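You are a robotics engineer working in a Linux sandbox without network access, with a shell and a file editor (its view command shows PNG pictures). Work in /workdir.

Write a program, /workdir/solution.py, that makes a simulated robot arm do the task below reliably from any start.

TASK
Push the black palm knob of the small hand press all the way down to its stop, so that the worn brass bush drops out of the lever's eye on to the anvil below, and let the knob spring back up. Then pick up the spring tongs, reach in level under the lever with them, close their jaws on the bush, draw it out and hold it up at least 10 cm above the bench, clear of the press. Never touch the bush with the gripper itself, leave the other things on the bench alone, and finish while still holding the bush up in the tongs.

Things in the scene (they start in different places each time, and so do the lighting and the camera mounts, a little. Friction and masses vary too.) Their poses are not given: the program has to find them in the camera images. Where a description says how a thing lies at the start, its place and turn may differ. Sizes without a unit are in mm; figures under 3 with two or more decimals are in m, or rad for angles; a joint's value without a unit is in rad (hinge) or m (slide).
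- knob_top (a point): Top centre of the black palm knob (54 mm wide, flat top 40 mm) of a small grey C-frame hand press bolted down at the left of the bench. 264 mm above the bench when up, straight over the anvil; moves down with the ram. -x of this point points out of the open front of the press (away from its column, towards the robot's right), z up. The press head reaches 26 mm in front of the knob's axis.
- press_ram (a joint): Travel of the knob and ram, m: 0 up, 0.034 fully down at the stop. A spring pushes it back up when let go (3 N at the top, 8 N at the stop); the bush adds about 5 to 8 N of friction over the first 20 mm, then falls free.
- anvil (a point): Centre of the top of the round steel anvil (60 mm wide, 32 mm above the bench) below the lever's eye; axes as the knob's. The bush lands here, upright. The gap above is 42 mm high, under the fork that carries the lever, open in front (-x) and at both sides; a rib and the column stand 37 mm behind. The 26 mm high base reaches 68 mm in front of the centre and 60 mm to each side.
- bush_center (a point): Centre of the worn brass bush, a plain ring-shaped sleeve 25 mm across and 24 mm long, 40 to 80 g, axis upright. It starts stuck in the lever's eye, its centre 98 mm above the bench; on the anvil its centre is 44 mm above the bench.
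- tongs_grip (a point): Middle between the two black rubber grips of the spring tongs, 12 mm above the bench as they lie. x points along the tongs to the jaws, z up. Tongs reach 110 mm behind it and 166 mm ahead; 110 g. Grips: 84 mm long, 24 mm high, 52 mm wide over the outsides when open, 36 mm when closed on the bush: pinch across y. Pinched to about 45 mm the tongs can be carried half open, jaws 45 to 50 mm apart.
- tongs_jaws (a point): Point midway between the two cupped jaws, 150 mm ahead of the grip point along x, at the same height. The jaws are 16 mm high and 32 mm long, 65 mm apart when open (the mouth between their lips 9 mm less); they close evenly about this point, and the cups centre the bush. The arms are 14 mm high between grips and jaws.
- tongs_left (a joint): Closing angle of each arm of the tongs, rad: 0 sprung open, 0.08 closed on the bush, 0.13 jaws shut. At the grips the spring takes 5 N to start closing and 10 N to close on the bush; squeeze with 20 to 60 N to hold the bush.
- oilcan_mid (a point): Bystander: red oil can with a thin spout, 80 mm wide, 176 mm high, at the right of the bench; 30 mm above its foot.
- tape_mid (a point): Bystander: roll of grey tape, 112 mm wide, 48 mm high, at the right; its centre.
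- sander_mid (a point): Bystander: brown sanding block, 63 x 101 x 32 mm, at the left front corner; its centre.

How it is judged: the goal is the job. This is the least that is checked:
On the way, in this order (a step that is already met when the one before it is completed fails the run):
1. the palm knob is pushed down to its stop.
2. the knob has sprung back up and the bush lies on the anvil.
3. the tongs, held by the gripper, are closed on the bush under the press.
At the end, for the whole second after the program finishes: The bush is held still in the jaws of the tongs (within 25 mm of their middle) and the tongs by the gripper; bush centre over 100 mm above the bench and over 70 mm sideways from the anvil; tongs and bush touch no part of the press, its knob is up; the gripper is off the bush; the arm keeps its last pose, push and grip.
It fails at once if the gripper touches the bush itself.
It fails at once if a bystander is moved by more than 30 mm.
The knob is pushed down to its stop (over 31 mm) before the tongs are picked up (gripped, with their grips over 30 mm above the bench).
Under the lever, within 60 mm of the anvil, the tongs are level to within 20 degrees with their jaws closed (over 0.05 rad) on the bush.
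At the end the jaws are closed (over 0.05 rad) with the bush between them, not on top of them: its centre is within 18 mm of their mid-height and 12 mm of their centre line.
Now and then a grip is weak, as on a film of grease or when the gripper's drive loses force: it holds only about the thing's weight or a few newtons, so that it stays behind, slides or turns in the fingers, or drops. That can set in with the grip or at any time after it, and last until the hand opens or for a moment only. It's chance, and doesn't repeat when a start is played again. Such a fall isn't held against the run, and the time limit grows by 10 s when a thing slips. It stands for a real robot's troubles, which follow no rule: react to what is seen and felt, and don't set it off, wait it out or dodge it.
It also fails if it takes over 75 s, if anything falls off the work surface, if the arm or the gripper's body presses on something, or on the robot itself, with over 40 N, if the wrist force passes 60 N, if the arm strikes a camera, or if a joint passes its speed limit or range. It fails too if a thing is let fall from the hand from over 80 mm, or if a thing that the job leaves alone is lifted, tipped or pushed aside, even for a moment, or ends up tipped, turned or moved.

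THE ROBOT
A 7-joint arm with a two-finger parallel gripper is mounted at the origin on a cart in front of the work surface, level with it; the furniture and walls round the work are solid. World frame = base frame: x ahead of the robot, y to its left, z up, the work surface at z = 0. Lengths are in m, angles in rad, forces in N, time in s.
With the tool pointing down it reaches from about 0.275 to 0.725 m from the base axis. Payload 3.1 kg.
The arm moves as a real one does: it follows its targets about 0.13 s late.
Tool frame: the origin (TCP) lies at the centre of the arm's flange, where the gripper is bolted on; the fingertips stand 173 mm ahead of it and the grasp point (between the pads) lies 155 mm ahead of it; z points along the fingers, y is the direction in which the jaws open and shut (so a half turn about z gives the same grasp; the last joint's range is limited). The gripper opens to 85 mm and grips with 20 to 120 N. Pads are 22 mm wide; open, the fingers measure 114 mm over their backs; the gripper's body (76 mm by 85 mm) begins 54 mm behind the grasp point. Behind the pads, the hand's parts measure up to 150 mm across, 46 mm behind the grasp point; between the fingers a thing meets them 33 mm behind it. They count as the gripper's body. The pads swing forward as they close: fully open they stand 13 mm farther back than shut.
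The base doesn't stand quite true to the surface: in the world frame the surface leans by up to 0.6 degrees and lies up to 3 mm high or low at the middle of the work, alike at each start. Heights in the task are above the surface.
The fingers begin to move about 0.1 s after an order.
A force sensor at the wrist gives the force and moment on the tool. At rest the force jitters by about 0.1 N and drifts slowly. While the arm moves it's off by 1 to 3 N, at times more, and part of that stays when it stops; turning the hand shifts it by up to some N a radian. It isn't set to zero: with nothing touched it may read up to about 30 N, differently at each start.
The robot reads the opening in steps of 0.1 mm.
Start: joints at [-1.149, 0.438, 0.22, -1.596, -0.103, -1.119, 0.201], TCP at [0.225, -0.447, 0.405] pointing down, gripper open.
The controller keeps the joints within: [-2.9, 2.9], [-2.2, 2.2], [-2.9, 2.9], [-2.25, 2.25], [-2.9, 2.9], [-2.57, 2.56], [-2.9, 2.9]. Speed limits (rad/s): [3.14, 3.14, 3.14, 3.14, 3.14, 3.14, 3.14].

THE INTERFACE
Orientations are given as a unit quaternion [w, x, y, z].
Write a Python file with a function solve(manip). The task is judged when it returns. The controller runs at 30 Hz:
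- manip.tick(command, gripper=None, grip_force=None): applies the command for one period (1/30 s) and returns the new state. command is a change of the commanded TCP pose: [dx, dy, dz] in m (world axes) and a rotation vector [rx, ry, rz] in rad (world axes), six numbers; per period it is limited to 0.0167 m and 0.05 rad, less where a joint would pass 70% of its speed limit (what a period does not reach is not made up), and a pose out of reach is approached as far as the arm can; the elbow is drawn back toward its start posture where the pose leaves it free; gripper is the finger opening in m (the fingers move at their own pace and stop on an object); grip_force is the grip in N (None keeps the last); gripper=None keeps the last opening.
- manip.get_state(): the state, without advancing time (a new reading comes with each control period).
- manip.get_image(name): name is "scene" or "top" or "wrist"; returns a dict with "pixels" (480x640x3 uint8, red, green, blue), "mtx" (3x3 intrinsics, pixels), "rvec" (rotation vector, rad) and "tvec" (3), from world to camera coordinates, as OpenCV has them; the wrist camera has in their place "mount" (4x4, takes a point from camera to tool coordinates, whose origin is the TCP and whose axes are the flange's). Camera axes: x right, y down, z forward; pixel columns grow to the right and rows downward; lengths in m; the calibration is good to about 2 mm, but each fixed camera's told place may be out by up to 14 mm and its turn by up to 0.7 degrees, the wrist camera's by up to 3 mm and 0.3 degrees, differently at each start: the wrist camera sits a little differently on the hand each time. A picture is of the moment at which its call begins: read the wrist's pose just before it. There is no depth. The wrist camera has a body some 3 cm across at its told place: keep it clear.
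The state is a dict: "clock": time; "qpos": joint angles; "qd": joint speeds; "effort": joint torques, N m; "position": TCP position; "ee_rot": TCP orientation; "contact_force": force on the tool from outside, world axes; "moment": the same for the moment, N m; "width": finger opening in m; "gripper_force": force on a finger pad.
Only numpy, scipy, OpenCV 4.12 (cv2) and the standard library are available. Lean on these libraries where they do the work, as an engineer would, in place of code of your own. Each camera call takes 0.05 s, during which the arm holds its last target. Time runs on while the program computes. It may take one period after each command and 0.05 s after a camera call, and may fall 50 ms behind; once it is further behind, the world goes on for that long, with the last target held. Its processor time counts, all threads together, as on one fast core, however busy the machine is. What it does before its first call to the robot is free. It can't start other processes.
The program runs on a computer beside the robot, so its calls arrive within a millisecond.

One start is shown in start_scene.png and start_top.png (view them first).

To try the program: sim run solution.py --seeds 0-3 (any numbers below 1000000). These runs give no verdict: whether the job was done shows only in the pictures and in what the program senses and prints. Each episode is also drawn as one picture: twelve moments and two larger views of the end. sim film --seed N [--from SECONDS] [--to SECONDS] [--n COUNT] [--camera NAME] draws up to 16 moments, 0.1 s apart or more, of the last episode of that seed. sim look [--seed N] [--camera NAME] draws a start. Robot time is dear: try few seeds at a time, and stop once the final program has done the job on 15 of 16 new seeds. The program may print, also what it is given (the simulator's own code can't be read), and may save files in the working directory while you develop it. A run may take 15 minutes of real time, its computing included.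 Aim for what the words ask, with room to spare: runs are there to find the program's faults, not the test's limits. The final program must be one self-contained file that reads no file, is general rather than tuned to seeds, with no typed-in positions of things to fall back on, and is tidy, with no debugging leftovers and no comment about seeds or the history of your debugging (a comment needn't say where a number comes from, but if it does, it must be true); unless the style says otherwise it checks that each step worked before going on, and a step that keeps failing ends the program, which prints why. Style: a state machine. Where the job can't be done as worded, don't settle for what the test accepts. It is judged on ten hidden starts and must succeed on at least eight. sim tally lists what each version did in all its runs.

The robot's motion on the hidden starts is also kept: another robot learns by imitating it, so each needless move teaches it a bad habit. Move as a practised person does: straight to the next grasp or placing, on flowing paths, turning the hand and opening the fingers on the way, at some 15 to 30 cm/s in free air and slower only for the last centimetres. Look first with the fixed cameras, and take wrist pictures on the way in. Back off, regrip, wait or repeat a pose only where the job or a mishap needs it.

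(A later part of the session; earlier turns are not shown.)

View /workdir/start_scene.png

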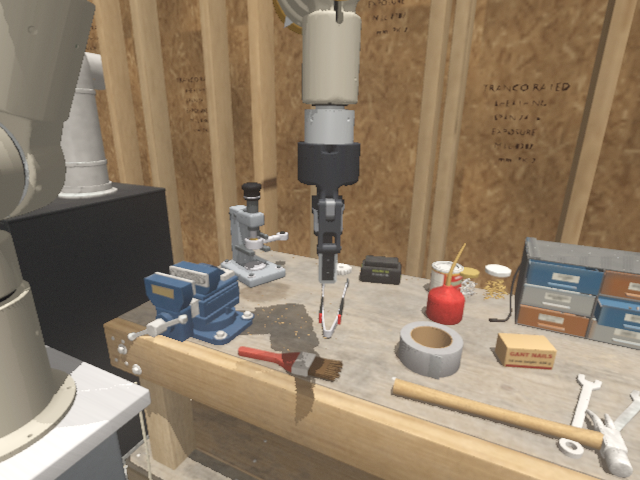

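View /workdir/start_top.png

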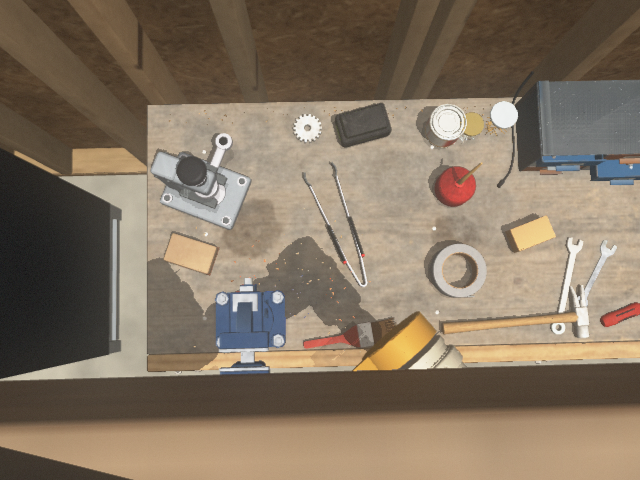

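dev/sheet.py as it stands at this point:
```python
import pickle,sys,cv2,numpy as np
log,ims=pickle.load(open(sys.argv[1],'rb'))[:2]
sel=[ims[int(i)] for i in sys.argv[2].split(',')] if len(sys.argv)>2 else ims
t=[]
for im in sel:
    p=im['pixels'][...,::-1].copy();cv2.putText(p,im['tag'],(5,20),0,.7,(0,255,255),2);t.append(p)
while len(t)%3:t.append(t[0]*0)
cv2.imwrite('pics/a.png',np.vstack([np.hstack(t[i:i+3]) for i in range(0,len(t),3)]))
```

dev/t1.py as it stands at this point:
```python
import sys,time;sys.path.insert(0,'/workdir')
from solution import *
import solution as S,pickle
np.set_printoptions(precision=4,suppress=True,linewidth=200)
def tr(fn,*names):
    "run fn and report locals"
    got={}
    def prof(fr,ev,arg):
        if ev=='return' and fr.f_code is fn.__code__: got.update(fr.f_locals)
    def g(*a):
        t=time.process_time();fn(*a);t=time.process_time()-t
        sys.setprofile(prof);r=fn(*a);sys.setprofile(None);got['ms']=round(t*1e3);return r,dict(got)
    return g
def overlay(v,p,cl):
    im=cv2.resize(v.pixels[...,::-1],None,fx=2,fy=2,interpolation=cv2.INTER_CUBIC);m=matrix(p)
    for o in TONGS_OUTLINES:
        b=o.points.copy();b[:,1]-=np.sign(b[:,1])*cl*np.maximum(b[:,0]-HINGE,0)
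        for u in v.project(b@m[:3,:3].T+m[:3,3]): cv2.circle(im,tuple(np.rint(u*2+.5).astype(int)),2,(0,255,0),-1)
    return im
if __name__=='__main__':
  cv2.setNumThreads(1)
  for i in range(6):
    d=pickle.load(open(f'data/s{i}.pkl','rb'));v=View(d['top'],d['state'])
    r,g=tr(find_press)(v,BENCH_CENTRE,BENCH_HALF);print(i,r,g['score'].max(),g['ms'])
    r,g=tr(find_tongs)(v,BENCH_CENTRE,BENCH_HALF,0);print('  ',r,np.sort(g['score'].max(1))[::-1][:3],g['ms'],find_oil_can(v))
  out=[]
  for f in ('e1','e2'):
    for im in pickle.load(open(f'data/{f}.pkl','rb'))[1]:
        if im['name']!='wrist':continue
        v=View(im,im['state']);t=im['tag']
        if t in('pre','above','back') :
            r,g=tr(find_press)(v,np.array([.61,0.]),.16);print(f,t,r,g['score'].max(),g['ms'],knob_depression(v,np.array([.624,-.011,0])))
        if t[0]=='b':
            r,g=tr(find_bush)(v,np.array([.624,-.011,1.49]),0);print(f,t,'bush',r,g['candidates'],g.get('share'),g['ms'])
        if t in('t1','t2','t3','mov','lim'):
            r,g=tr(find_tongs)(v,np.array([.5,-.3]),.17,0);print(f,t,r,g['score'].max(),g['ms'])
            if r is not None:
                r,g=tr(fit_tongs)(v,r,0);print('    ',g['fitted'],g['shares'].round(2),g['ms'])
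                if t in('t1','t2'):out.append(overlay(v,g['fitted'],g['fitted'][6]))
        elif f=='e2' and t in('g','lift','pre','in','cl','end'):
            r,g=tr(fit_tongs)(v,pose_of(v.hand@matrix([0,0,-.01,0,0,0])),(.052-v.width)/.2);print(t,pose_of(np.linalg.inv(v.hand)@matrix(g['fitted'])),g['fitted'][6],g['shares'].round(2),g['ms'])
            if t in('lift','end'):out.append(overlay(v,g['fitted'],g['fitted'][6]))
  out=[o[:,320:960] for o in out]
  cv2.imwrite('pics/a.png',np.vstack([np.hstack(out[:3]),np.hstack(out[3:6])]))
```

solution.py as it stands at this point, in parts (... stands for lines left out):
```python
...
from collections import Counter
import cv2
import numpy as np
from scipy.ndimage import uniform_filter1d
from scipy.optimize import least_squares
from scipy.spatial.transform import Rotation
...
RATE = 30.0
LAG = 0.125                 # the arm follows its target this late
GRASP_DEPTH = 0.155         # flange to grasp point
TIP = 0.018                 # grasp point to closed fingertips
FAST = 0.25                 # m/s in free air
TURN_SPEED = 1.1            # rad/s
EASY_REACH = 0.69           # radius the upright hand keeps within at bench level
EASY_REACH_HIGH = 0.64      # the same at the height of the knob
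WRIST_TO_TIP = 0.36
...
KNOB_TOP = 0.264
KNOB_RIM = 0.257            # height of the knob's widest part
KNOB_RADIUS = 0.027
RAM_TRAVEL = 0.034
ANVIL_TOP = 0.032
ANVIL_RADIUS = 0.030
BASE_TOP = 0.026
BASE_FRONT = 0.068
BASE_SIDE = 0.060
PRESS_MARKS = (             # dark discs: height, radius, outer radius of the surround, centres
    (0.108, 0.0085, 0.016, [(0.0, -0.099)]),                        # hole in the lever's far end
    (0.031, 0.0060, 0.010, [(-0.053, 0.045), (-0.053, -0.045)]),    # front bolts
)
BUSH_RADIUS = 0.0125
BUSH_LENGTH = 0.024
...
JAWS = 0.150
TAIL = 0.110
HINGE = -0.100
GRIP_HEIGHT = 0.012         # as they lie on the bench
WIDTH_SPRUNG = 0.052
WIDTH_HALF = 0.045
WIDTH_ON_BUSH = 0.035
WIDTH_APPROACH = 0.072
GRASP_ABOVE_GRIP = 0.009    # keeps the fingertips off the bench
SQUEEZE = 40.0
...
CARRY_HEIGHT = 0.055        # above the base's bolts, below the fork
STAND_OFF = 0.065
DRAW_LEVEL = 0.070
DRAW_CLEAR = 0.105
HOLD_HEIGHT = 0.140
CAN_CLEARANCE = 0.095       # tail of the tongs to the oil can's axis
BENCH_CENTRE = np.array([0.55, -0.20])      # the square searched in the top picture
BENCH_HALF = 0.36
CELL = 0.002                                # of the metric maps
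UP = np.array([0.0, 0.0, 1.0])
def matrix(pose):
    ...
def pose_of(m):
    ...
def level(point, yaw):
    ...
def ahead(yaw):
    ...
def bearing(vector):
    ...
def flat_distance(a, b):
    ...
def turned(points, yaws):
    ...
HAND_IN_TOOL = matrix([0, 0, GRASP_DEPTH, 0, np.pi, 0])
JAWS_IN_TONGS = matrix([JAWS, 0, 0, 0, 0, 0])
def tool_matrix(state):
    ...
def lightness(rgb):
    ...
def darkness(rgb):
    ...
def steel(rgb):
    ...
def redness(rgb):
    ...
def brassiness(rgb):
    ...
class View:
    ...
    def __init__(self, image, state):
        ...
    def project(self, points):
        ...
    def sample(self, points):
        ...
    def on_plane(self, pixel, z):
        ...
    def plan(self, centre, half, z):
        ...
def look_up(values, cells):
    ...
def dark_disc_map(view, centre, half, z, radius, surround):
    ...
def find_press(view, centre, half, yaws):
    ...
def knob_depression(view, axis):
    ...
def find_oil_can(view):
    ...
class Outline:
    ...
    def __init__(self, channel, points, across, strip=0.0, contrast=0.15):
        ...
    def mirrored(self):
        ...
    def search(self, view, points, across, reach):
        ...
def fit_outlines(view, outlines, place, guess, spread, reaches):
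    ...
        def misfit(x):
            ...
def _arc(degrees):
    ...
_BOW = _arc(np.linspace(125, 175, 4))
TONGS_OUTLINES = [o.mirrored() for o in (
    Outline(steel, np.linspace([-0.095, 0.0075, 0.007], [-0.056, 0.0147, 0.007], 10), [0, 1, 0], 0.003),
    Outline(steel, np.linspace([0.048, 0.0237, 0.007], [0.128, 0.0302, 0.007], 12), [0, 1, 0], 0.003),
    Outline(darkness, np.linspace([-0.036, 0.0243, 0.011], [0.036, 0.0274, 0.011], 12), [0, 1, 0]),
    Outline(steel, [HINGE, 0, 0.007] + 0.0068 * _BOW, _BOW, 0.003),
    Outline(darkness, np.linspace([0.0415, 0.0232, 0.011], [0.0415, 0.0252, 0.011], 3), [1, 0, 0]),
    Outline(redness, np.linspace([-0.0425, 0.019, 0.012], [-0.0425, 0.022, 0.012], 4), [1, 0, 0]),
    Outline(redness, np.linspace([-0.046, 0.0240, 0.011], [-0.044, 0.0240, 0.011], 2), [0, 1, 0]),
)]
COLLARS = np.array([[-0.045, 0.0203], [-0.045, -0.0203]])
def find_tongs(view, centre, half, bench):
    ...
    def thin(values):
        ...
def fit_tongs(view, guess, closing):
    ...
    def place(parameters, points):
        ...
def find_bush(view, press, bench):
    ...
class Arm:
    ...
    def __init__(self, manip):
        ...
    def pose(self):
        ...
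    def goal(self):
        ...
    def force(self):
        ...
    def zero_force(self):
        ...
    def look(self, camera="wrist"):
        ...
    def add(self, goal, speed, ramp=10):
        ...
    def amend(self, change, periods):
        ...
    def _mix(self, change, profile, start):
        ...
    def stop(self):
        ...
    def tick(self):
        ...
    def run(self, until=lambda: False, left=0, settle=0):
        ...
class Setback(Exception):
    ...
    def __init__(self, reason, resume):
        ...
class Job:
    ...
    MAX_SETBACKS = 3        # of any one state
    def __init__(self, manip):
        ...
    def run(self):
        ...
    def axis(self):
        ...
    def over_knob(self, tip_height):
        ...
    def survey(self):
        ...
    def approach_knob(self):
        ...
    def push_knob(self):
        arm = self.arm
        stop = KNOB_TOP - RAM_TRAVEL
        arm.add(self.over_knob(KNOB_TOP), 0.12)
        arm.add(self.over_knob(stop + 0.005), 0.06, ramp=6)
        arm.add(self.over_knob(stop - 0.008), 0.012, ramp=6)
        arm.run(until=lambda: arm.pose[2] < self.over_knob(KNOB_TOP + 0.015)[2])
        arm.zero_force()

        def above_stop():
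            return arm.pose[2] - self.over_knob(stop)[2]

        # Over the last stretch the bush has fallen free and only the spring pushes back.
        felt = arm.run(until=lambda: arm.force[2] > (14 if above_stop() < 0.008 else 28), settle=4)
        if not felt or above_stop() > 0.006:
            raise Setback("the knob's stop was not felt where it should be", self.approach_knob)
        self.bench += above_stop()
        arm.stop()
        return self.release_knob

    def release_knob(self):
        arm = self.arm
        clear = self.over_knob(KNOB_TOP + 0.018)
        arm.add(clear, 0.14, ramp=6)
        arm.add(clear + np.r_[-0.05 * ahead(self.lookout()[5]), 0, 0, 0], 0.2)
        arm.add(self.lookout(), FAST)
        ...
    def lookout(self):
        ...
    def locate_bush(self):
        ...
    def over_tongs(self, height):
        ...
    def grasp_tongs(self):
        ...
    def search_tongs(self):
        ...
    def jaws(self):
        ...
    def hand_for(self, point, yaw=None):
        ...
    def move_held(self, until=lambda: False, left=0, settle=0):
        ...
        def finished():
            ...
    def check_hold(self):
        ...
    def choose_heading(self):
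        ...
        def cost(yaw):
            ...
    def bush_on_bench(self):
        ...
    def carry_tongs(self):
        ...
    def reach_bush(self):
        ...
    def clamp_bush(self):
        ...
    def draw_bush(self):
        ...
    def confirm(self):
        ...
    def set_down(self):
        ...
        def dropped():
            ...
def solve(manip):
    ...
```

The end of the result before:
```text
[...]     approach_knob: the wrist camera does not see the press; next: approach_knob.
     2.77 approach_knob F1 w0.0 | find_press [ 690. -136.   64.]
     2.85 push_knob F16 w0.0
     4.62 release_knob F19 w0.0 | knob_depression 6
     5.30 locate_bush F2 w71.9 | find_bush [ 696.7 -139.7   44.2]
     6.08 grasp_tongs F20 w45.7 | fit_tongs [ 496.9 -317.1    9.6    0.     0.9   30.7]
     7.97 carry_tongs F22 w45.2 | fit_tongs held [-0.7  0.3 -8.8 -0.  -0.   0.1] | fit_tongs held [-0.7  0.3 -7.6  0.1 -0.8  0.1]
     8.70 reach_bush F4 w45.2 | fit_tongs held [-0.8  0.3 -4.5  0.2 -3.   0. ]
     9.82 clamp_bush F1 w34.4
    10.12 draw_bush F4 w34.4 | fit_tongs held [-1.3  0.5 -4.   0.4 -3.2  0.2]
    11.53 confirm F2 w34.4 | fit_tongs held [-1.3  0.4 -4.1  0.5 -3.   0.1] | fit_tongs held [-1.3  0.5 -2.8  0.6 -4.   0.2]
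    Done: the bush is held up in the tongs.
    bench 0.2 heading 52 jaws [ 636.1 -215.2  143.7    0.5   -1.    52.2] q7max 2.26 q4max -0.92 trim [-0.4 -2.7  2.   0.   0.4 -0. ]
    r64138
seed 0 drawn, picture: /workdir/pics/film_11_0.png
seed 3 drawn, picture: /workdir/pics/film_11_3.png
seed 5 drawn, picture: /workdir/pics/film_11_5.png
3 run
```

```bash
cd /workdir; python dev/sheet.py data/r64138.pkl 1,2,3,4,5,6,8,11,12; cp pics/a.png pics/b.png;  python dev/sheet.py data/r3705.pkl 1,3,4,5,7,12
```

View /workdir/pics/b.png

View /workdir/pics/a.png

View /workdir/pics/film_11_5.png

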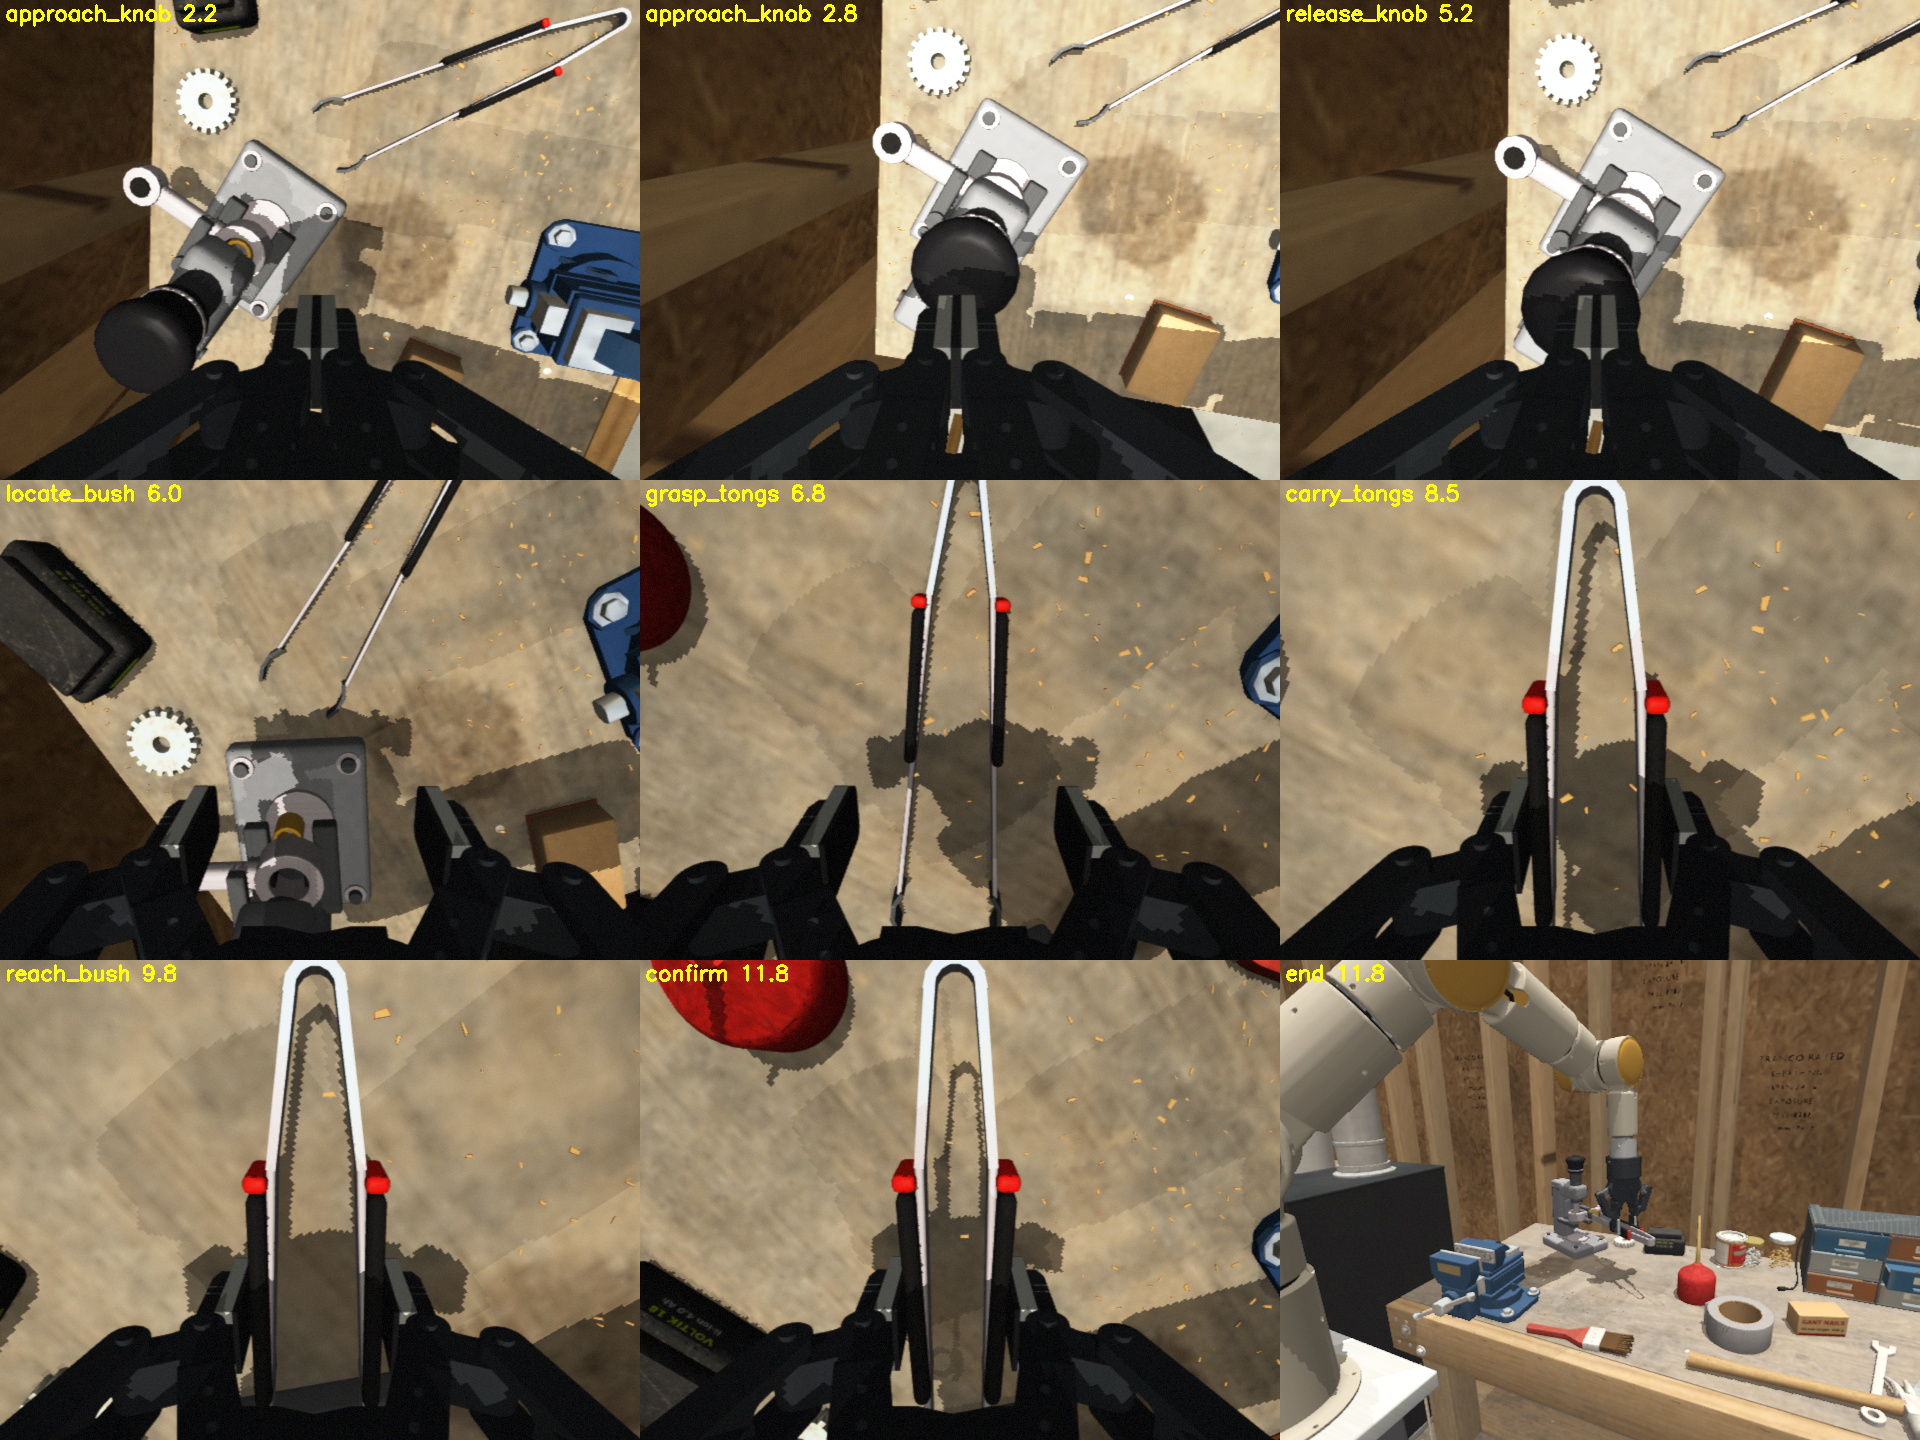

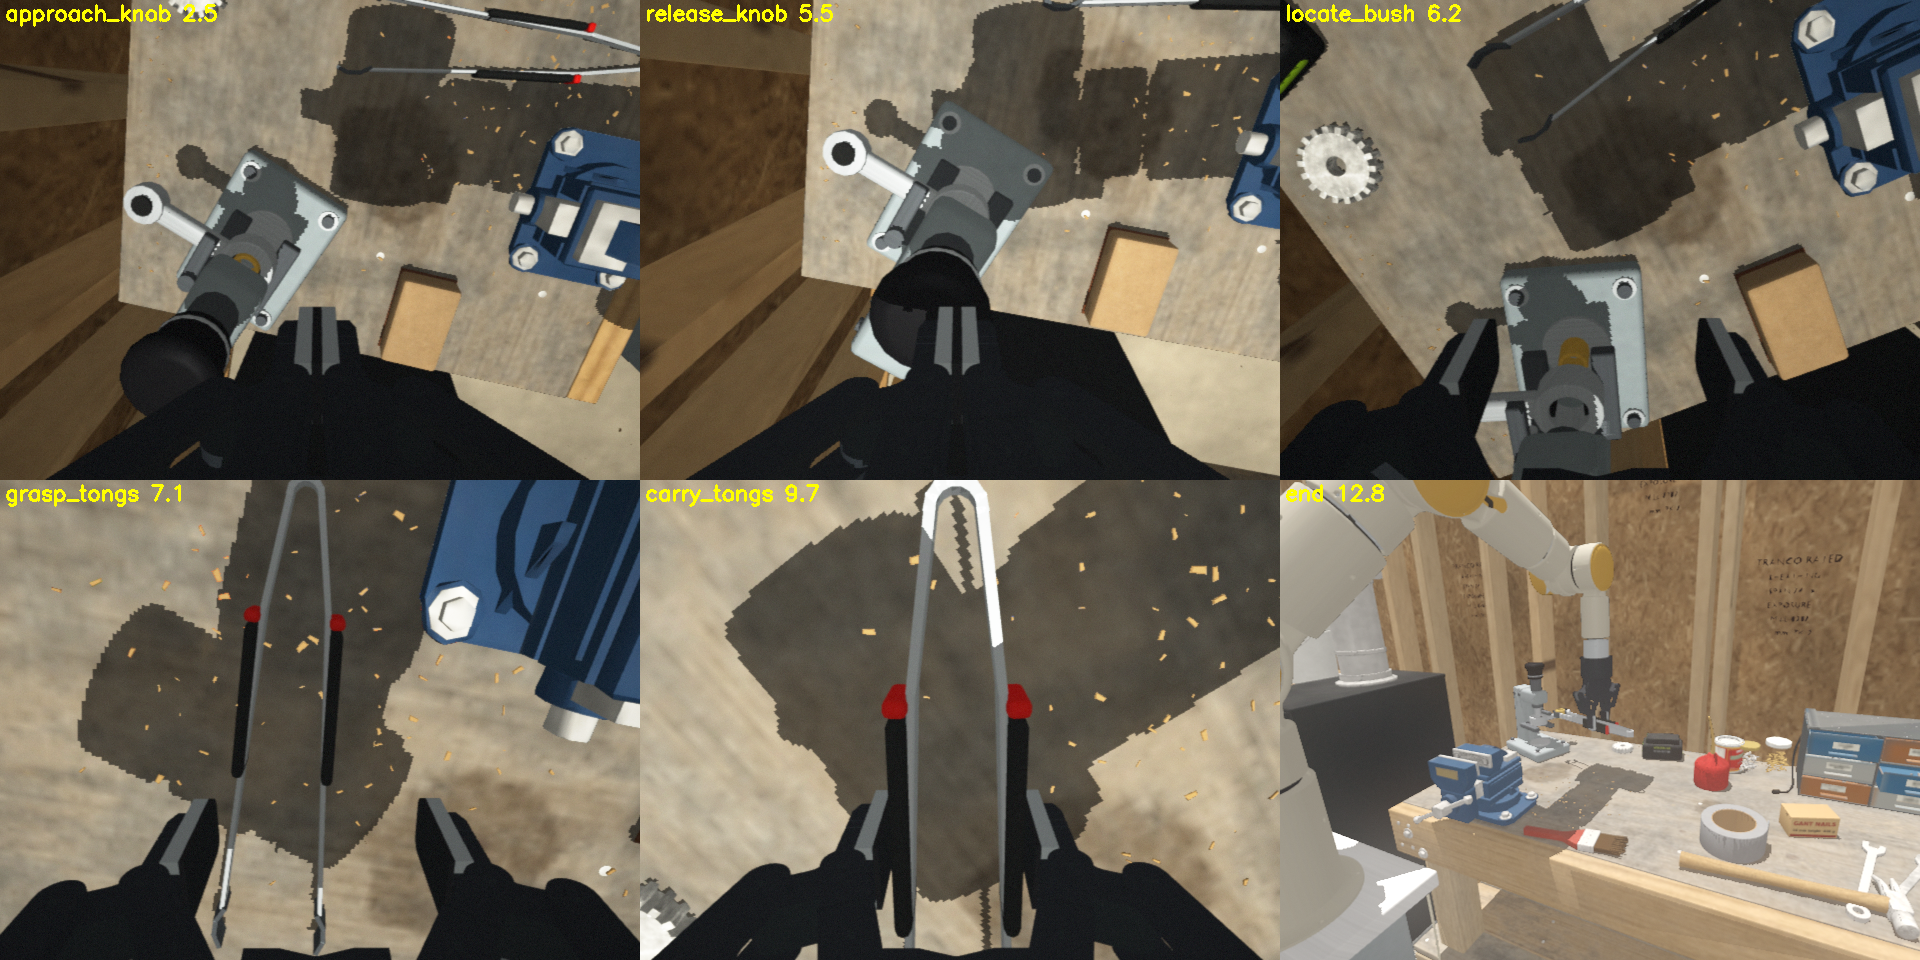

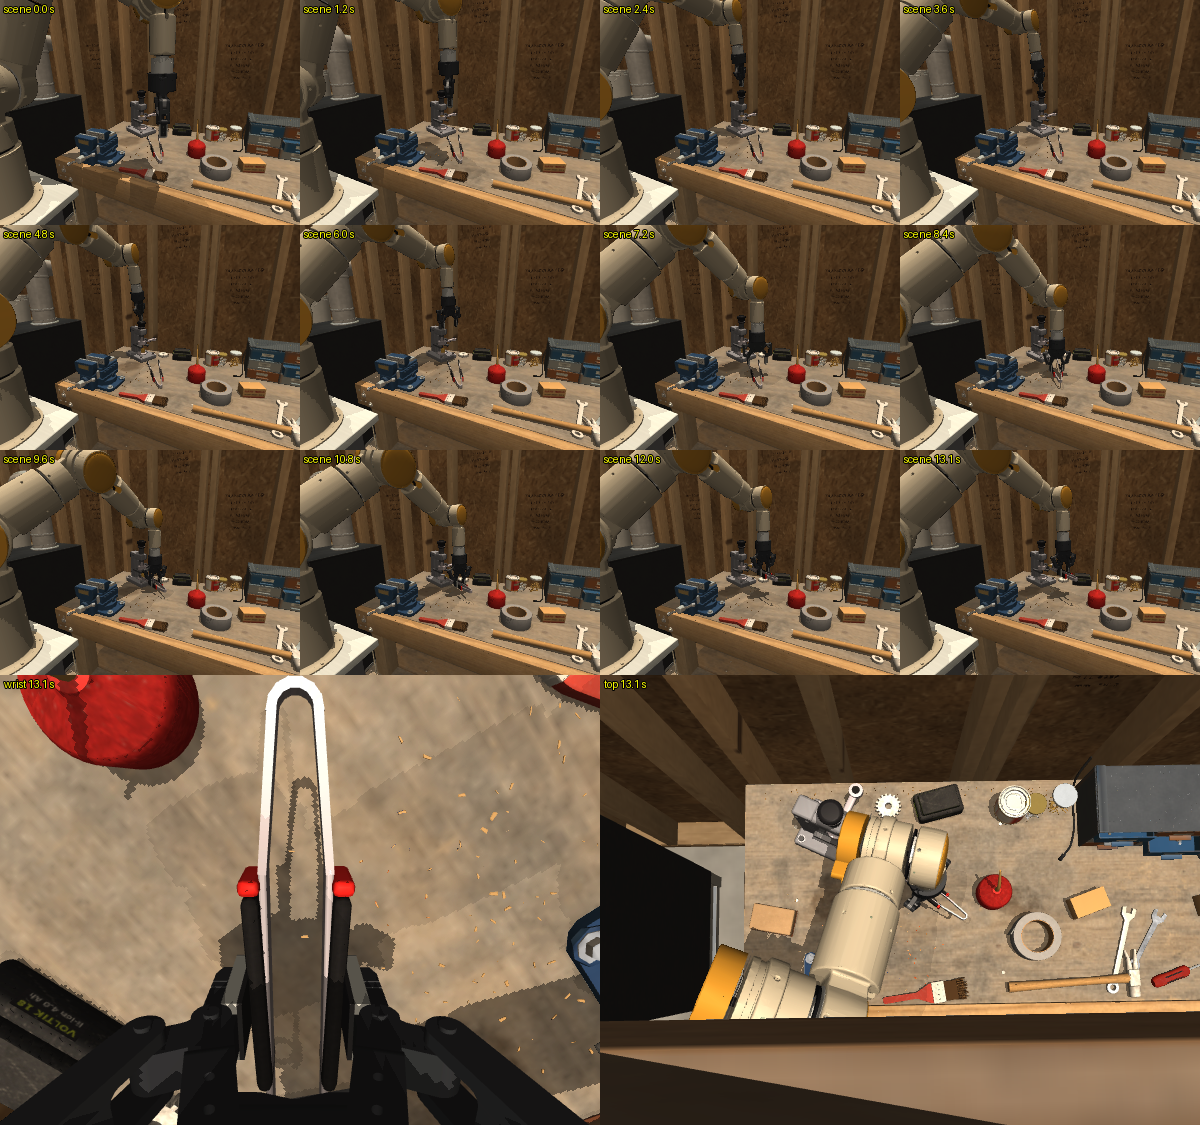

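```bash
cd /workdir; cat > dev/t2.py <<'E'
from t1 import *
np.set_printoptions(precision=2,suppress=True,linewidth=220)
out=[]
for f,ax in (('r3705',[.664,-.026,0]),('r15406',[.626,-.106,0]),('r64138',[.69,-.136,0])):
    log,ims=pickle.load(open(f'data/{f}.pkl','rb'))
    f0=[s for s in log if s['name']=='push_knob'][8]['contact_force']
    print([(round(s['position'][2]*1e3-173),round((s['contact_force']-f0)[2],1)) for s in log if s['name']=='release_knob'].__repr__().replace('np.float64',''))
    for im in ims:
        v=View(im,im['state'])
        if im['tag'].startswith('release'):
            r,g=tr(knob_depression)(v,np.array(ax));print(np.minimum(g['outside']-g['inside'],1).mean(1))
            o=cv2.resize(v.pixels[...,::-1],None,fx=2,fy=2)
            for z,c in((0,(0,255,0)),(.034,(0,0,255))):
                for u in v.project(np.array(ax)+UP*(KNOB_RIM-z)+g['spokes']*KNOB_RADIUS):cv2.circle(o,tuple(np.rint(u*2+.5).astype(int)),2,c,-1)
            out.append(o[380:760,320:960])
        if im['tag'].startswith('locate'):
            r,g=tr(find_bush)(v,np.r_[ax[:2],1.2],0);u=v.project(r+[0,0,-.003]).astype(int);print('hsv',g['hsv'][u[1]-8:u[1]+6:3,u[0]].tolist(),g['stats'][1:,4].max(),g['share'])
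o2=[]
for im in ims:
    if im['tag'][:5] in('carry','reach','draw_','confi'):
        v=View(im,im['state']);r,g=tr(fit_tongs)(v,pose_of(v.hand@matrix([0,0,-.008,0,0,0])),(.052-v.width)/.2);p=pose_of(np.linalg.inv(v.hand)@matrix(g['fitted']));print(im['tag'],p[:3]*1e3,np.degrees(p[3:]),g['fitted'][6]*1e3,g['shares'])
        o2.append(overlay(v,g['fitted'],g['fitted'][6])[:,480:800])
cv2.imwrite('pics/a.png',np.vstack([np.hstack(out),np.hstack(o2[:6])]))
E
OPENBLAS_NUM_THREADS=1 python dev/t2.py
```

View /workdir/pics/a.png

```text
[(230, (13.8)), (230, (15.8)), (230, (18.0)), (230, (15.2)), (230, (17.1)), (230, (9.8)), (231, (6.5)), (233, (5.7)), (235, (5.1)), (239, (5.3)), (244, (5.5)), (248, (5.2)), (253, (4.2)), (257, (3.0)), (261, (3.6)), (266, (0.5)), (270, (-1.2)), (274, (1.1)), (278, (1.7))]
[0.27 0.36 0.4  0.43 0.55 0.61 0.8  0.8  0.77 0.73 0.8  0.86 0.85 0.87 0.85 0.78 0.49 0.23 0.29 0.56 0.63 0.54 0.49 0.46 0.44]
hsv [[19, 179, 97], [21, 188, 95], [20, 183, 103], [19, 134, 97], [20, 182, 94]] 621 [1.]
[(231, (11.8)), (231, (14.6)), (231, (15.2)), (231, (14.3)), (231, (15.3)), (231, (6.2)), (232, (5.1)), (233, (3.8)), (236, (3.8)), (240, (3.8)), (244, (3.3)), (249, (3.0)), (253, (2.7)), (257, (1.4)), (262, (1.7)), (266, (-1.0)), (269, (-1.2)), (273, (-0.6)), (275, (-1.1)), (278, (-1.4))]
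[0.7  0.75 0.82 0.93 0.93 0.82 0.85 0.81 0.75 0.7  0.63 0.48 0.17 0.16 0.31 0.44 0.36 0.31 0.29 0.26 0.22 0.21 0.18 0.12 0.09]
hsv [[20, 175, 92], [18, 182, 87], [20, 184, 100], [17, 49, 84], [19, 168, 97]] 599 [1.]
[(229, (13.1)), (229, (16.1)), (229, (17.2)), (229, (15.2)), (229, (17.0)), (229, (11.5)), (229, (6.6)), (231, (5.4)), (234, (4.7)), (238, (5.1)), (242, (5.2)), (247, (4.3)), (251, (3.9)), (256, (3.4)), (260, (3.2)), (264, (1.1)), (268, (-0.4)), (272, (0.3)), (276, (1.5))]
[0.34 0.34 0.37 0.42 0.5  0.59 0.75 0.92 0.92 0.89 0.78 0.81 0.86 0.85 0.79 0.72 0.66 0.55 0.42 0.43 0.48 0.53 0.58 0.61 0.59]
hsv [[18, 191, 68], [20, 199, 68], [20, 204, 154], [10, 37, 103], [19, 145, 60]] 531 [1.]
carry_tongs 8.5 [-0.66  0.31 -8.91] [-0.21  0.11  0.14] 35.28390829608466 [1.   0.   0.83 0.25 0.67 1.   1.  ]
carry_tongs 8.7 [-0.75  0.29 -7.47] [ 0.12 -0.78  0.1 ] 37.6992104138765 [1.   0.   0.79 0.25 0.67 1.   1.  ]
reach_bush 9.8 [-0.63  0.26 -8.68] [ 0.04 -0.14  0.07] 35.01913018125435 [1.   0.   0.79 0.25 0.5  1.   1.  ]
draw_bush 10.8 [ -1.09   0.31 -10.68] [-0.08  1.19  0.08] 83.59467932095731 [1.   0.04 0.71 0.25 1.   1.   1.  ]
confirm 11.5 [ -1.19   0.38 -10.39] [0.08 1.37 0.13] 84.11974476447716 [1.   0.   0.71 0.25 1.   1.   1.  ]
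confirm 11.8 [ -1.16   0.38 -10.39] [0.07 1.37 0.13] 84.21510377982322 [1.   0.   0.75 0.25 1.   1.   1.  ]
```

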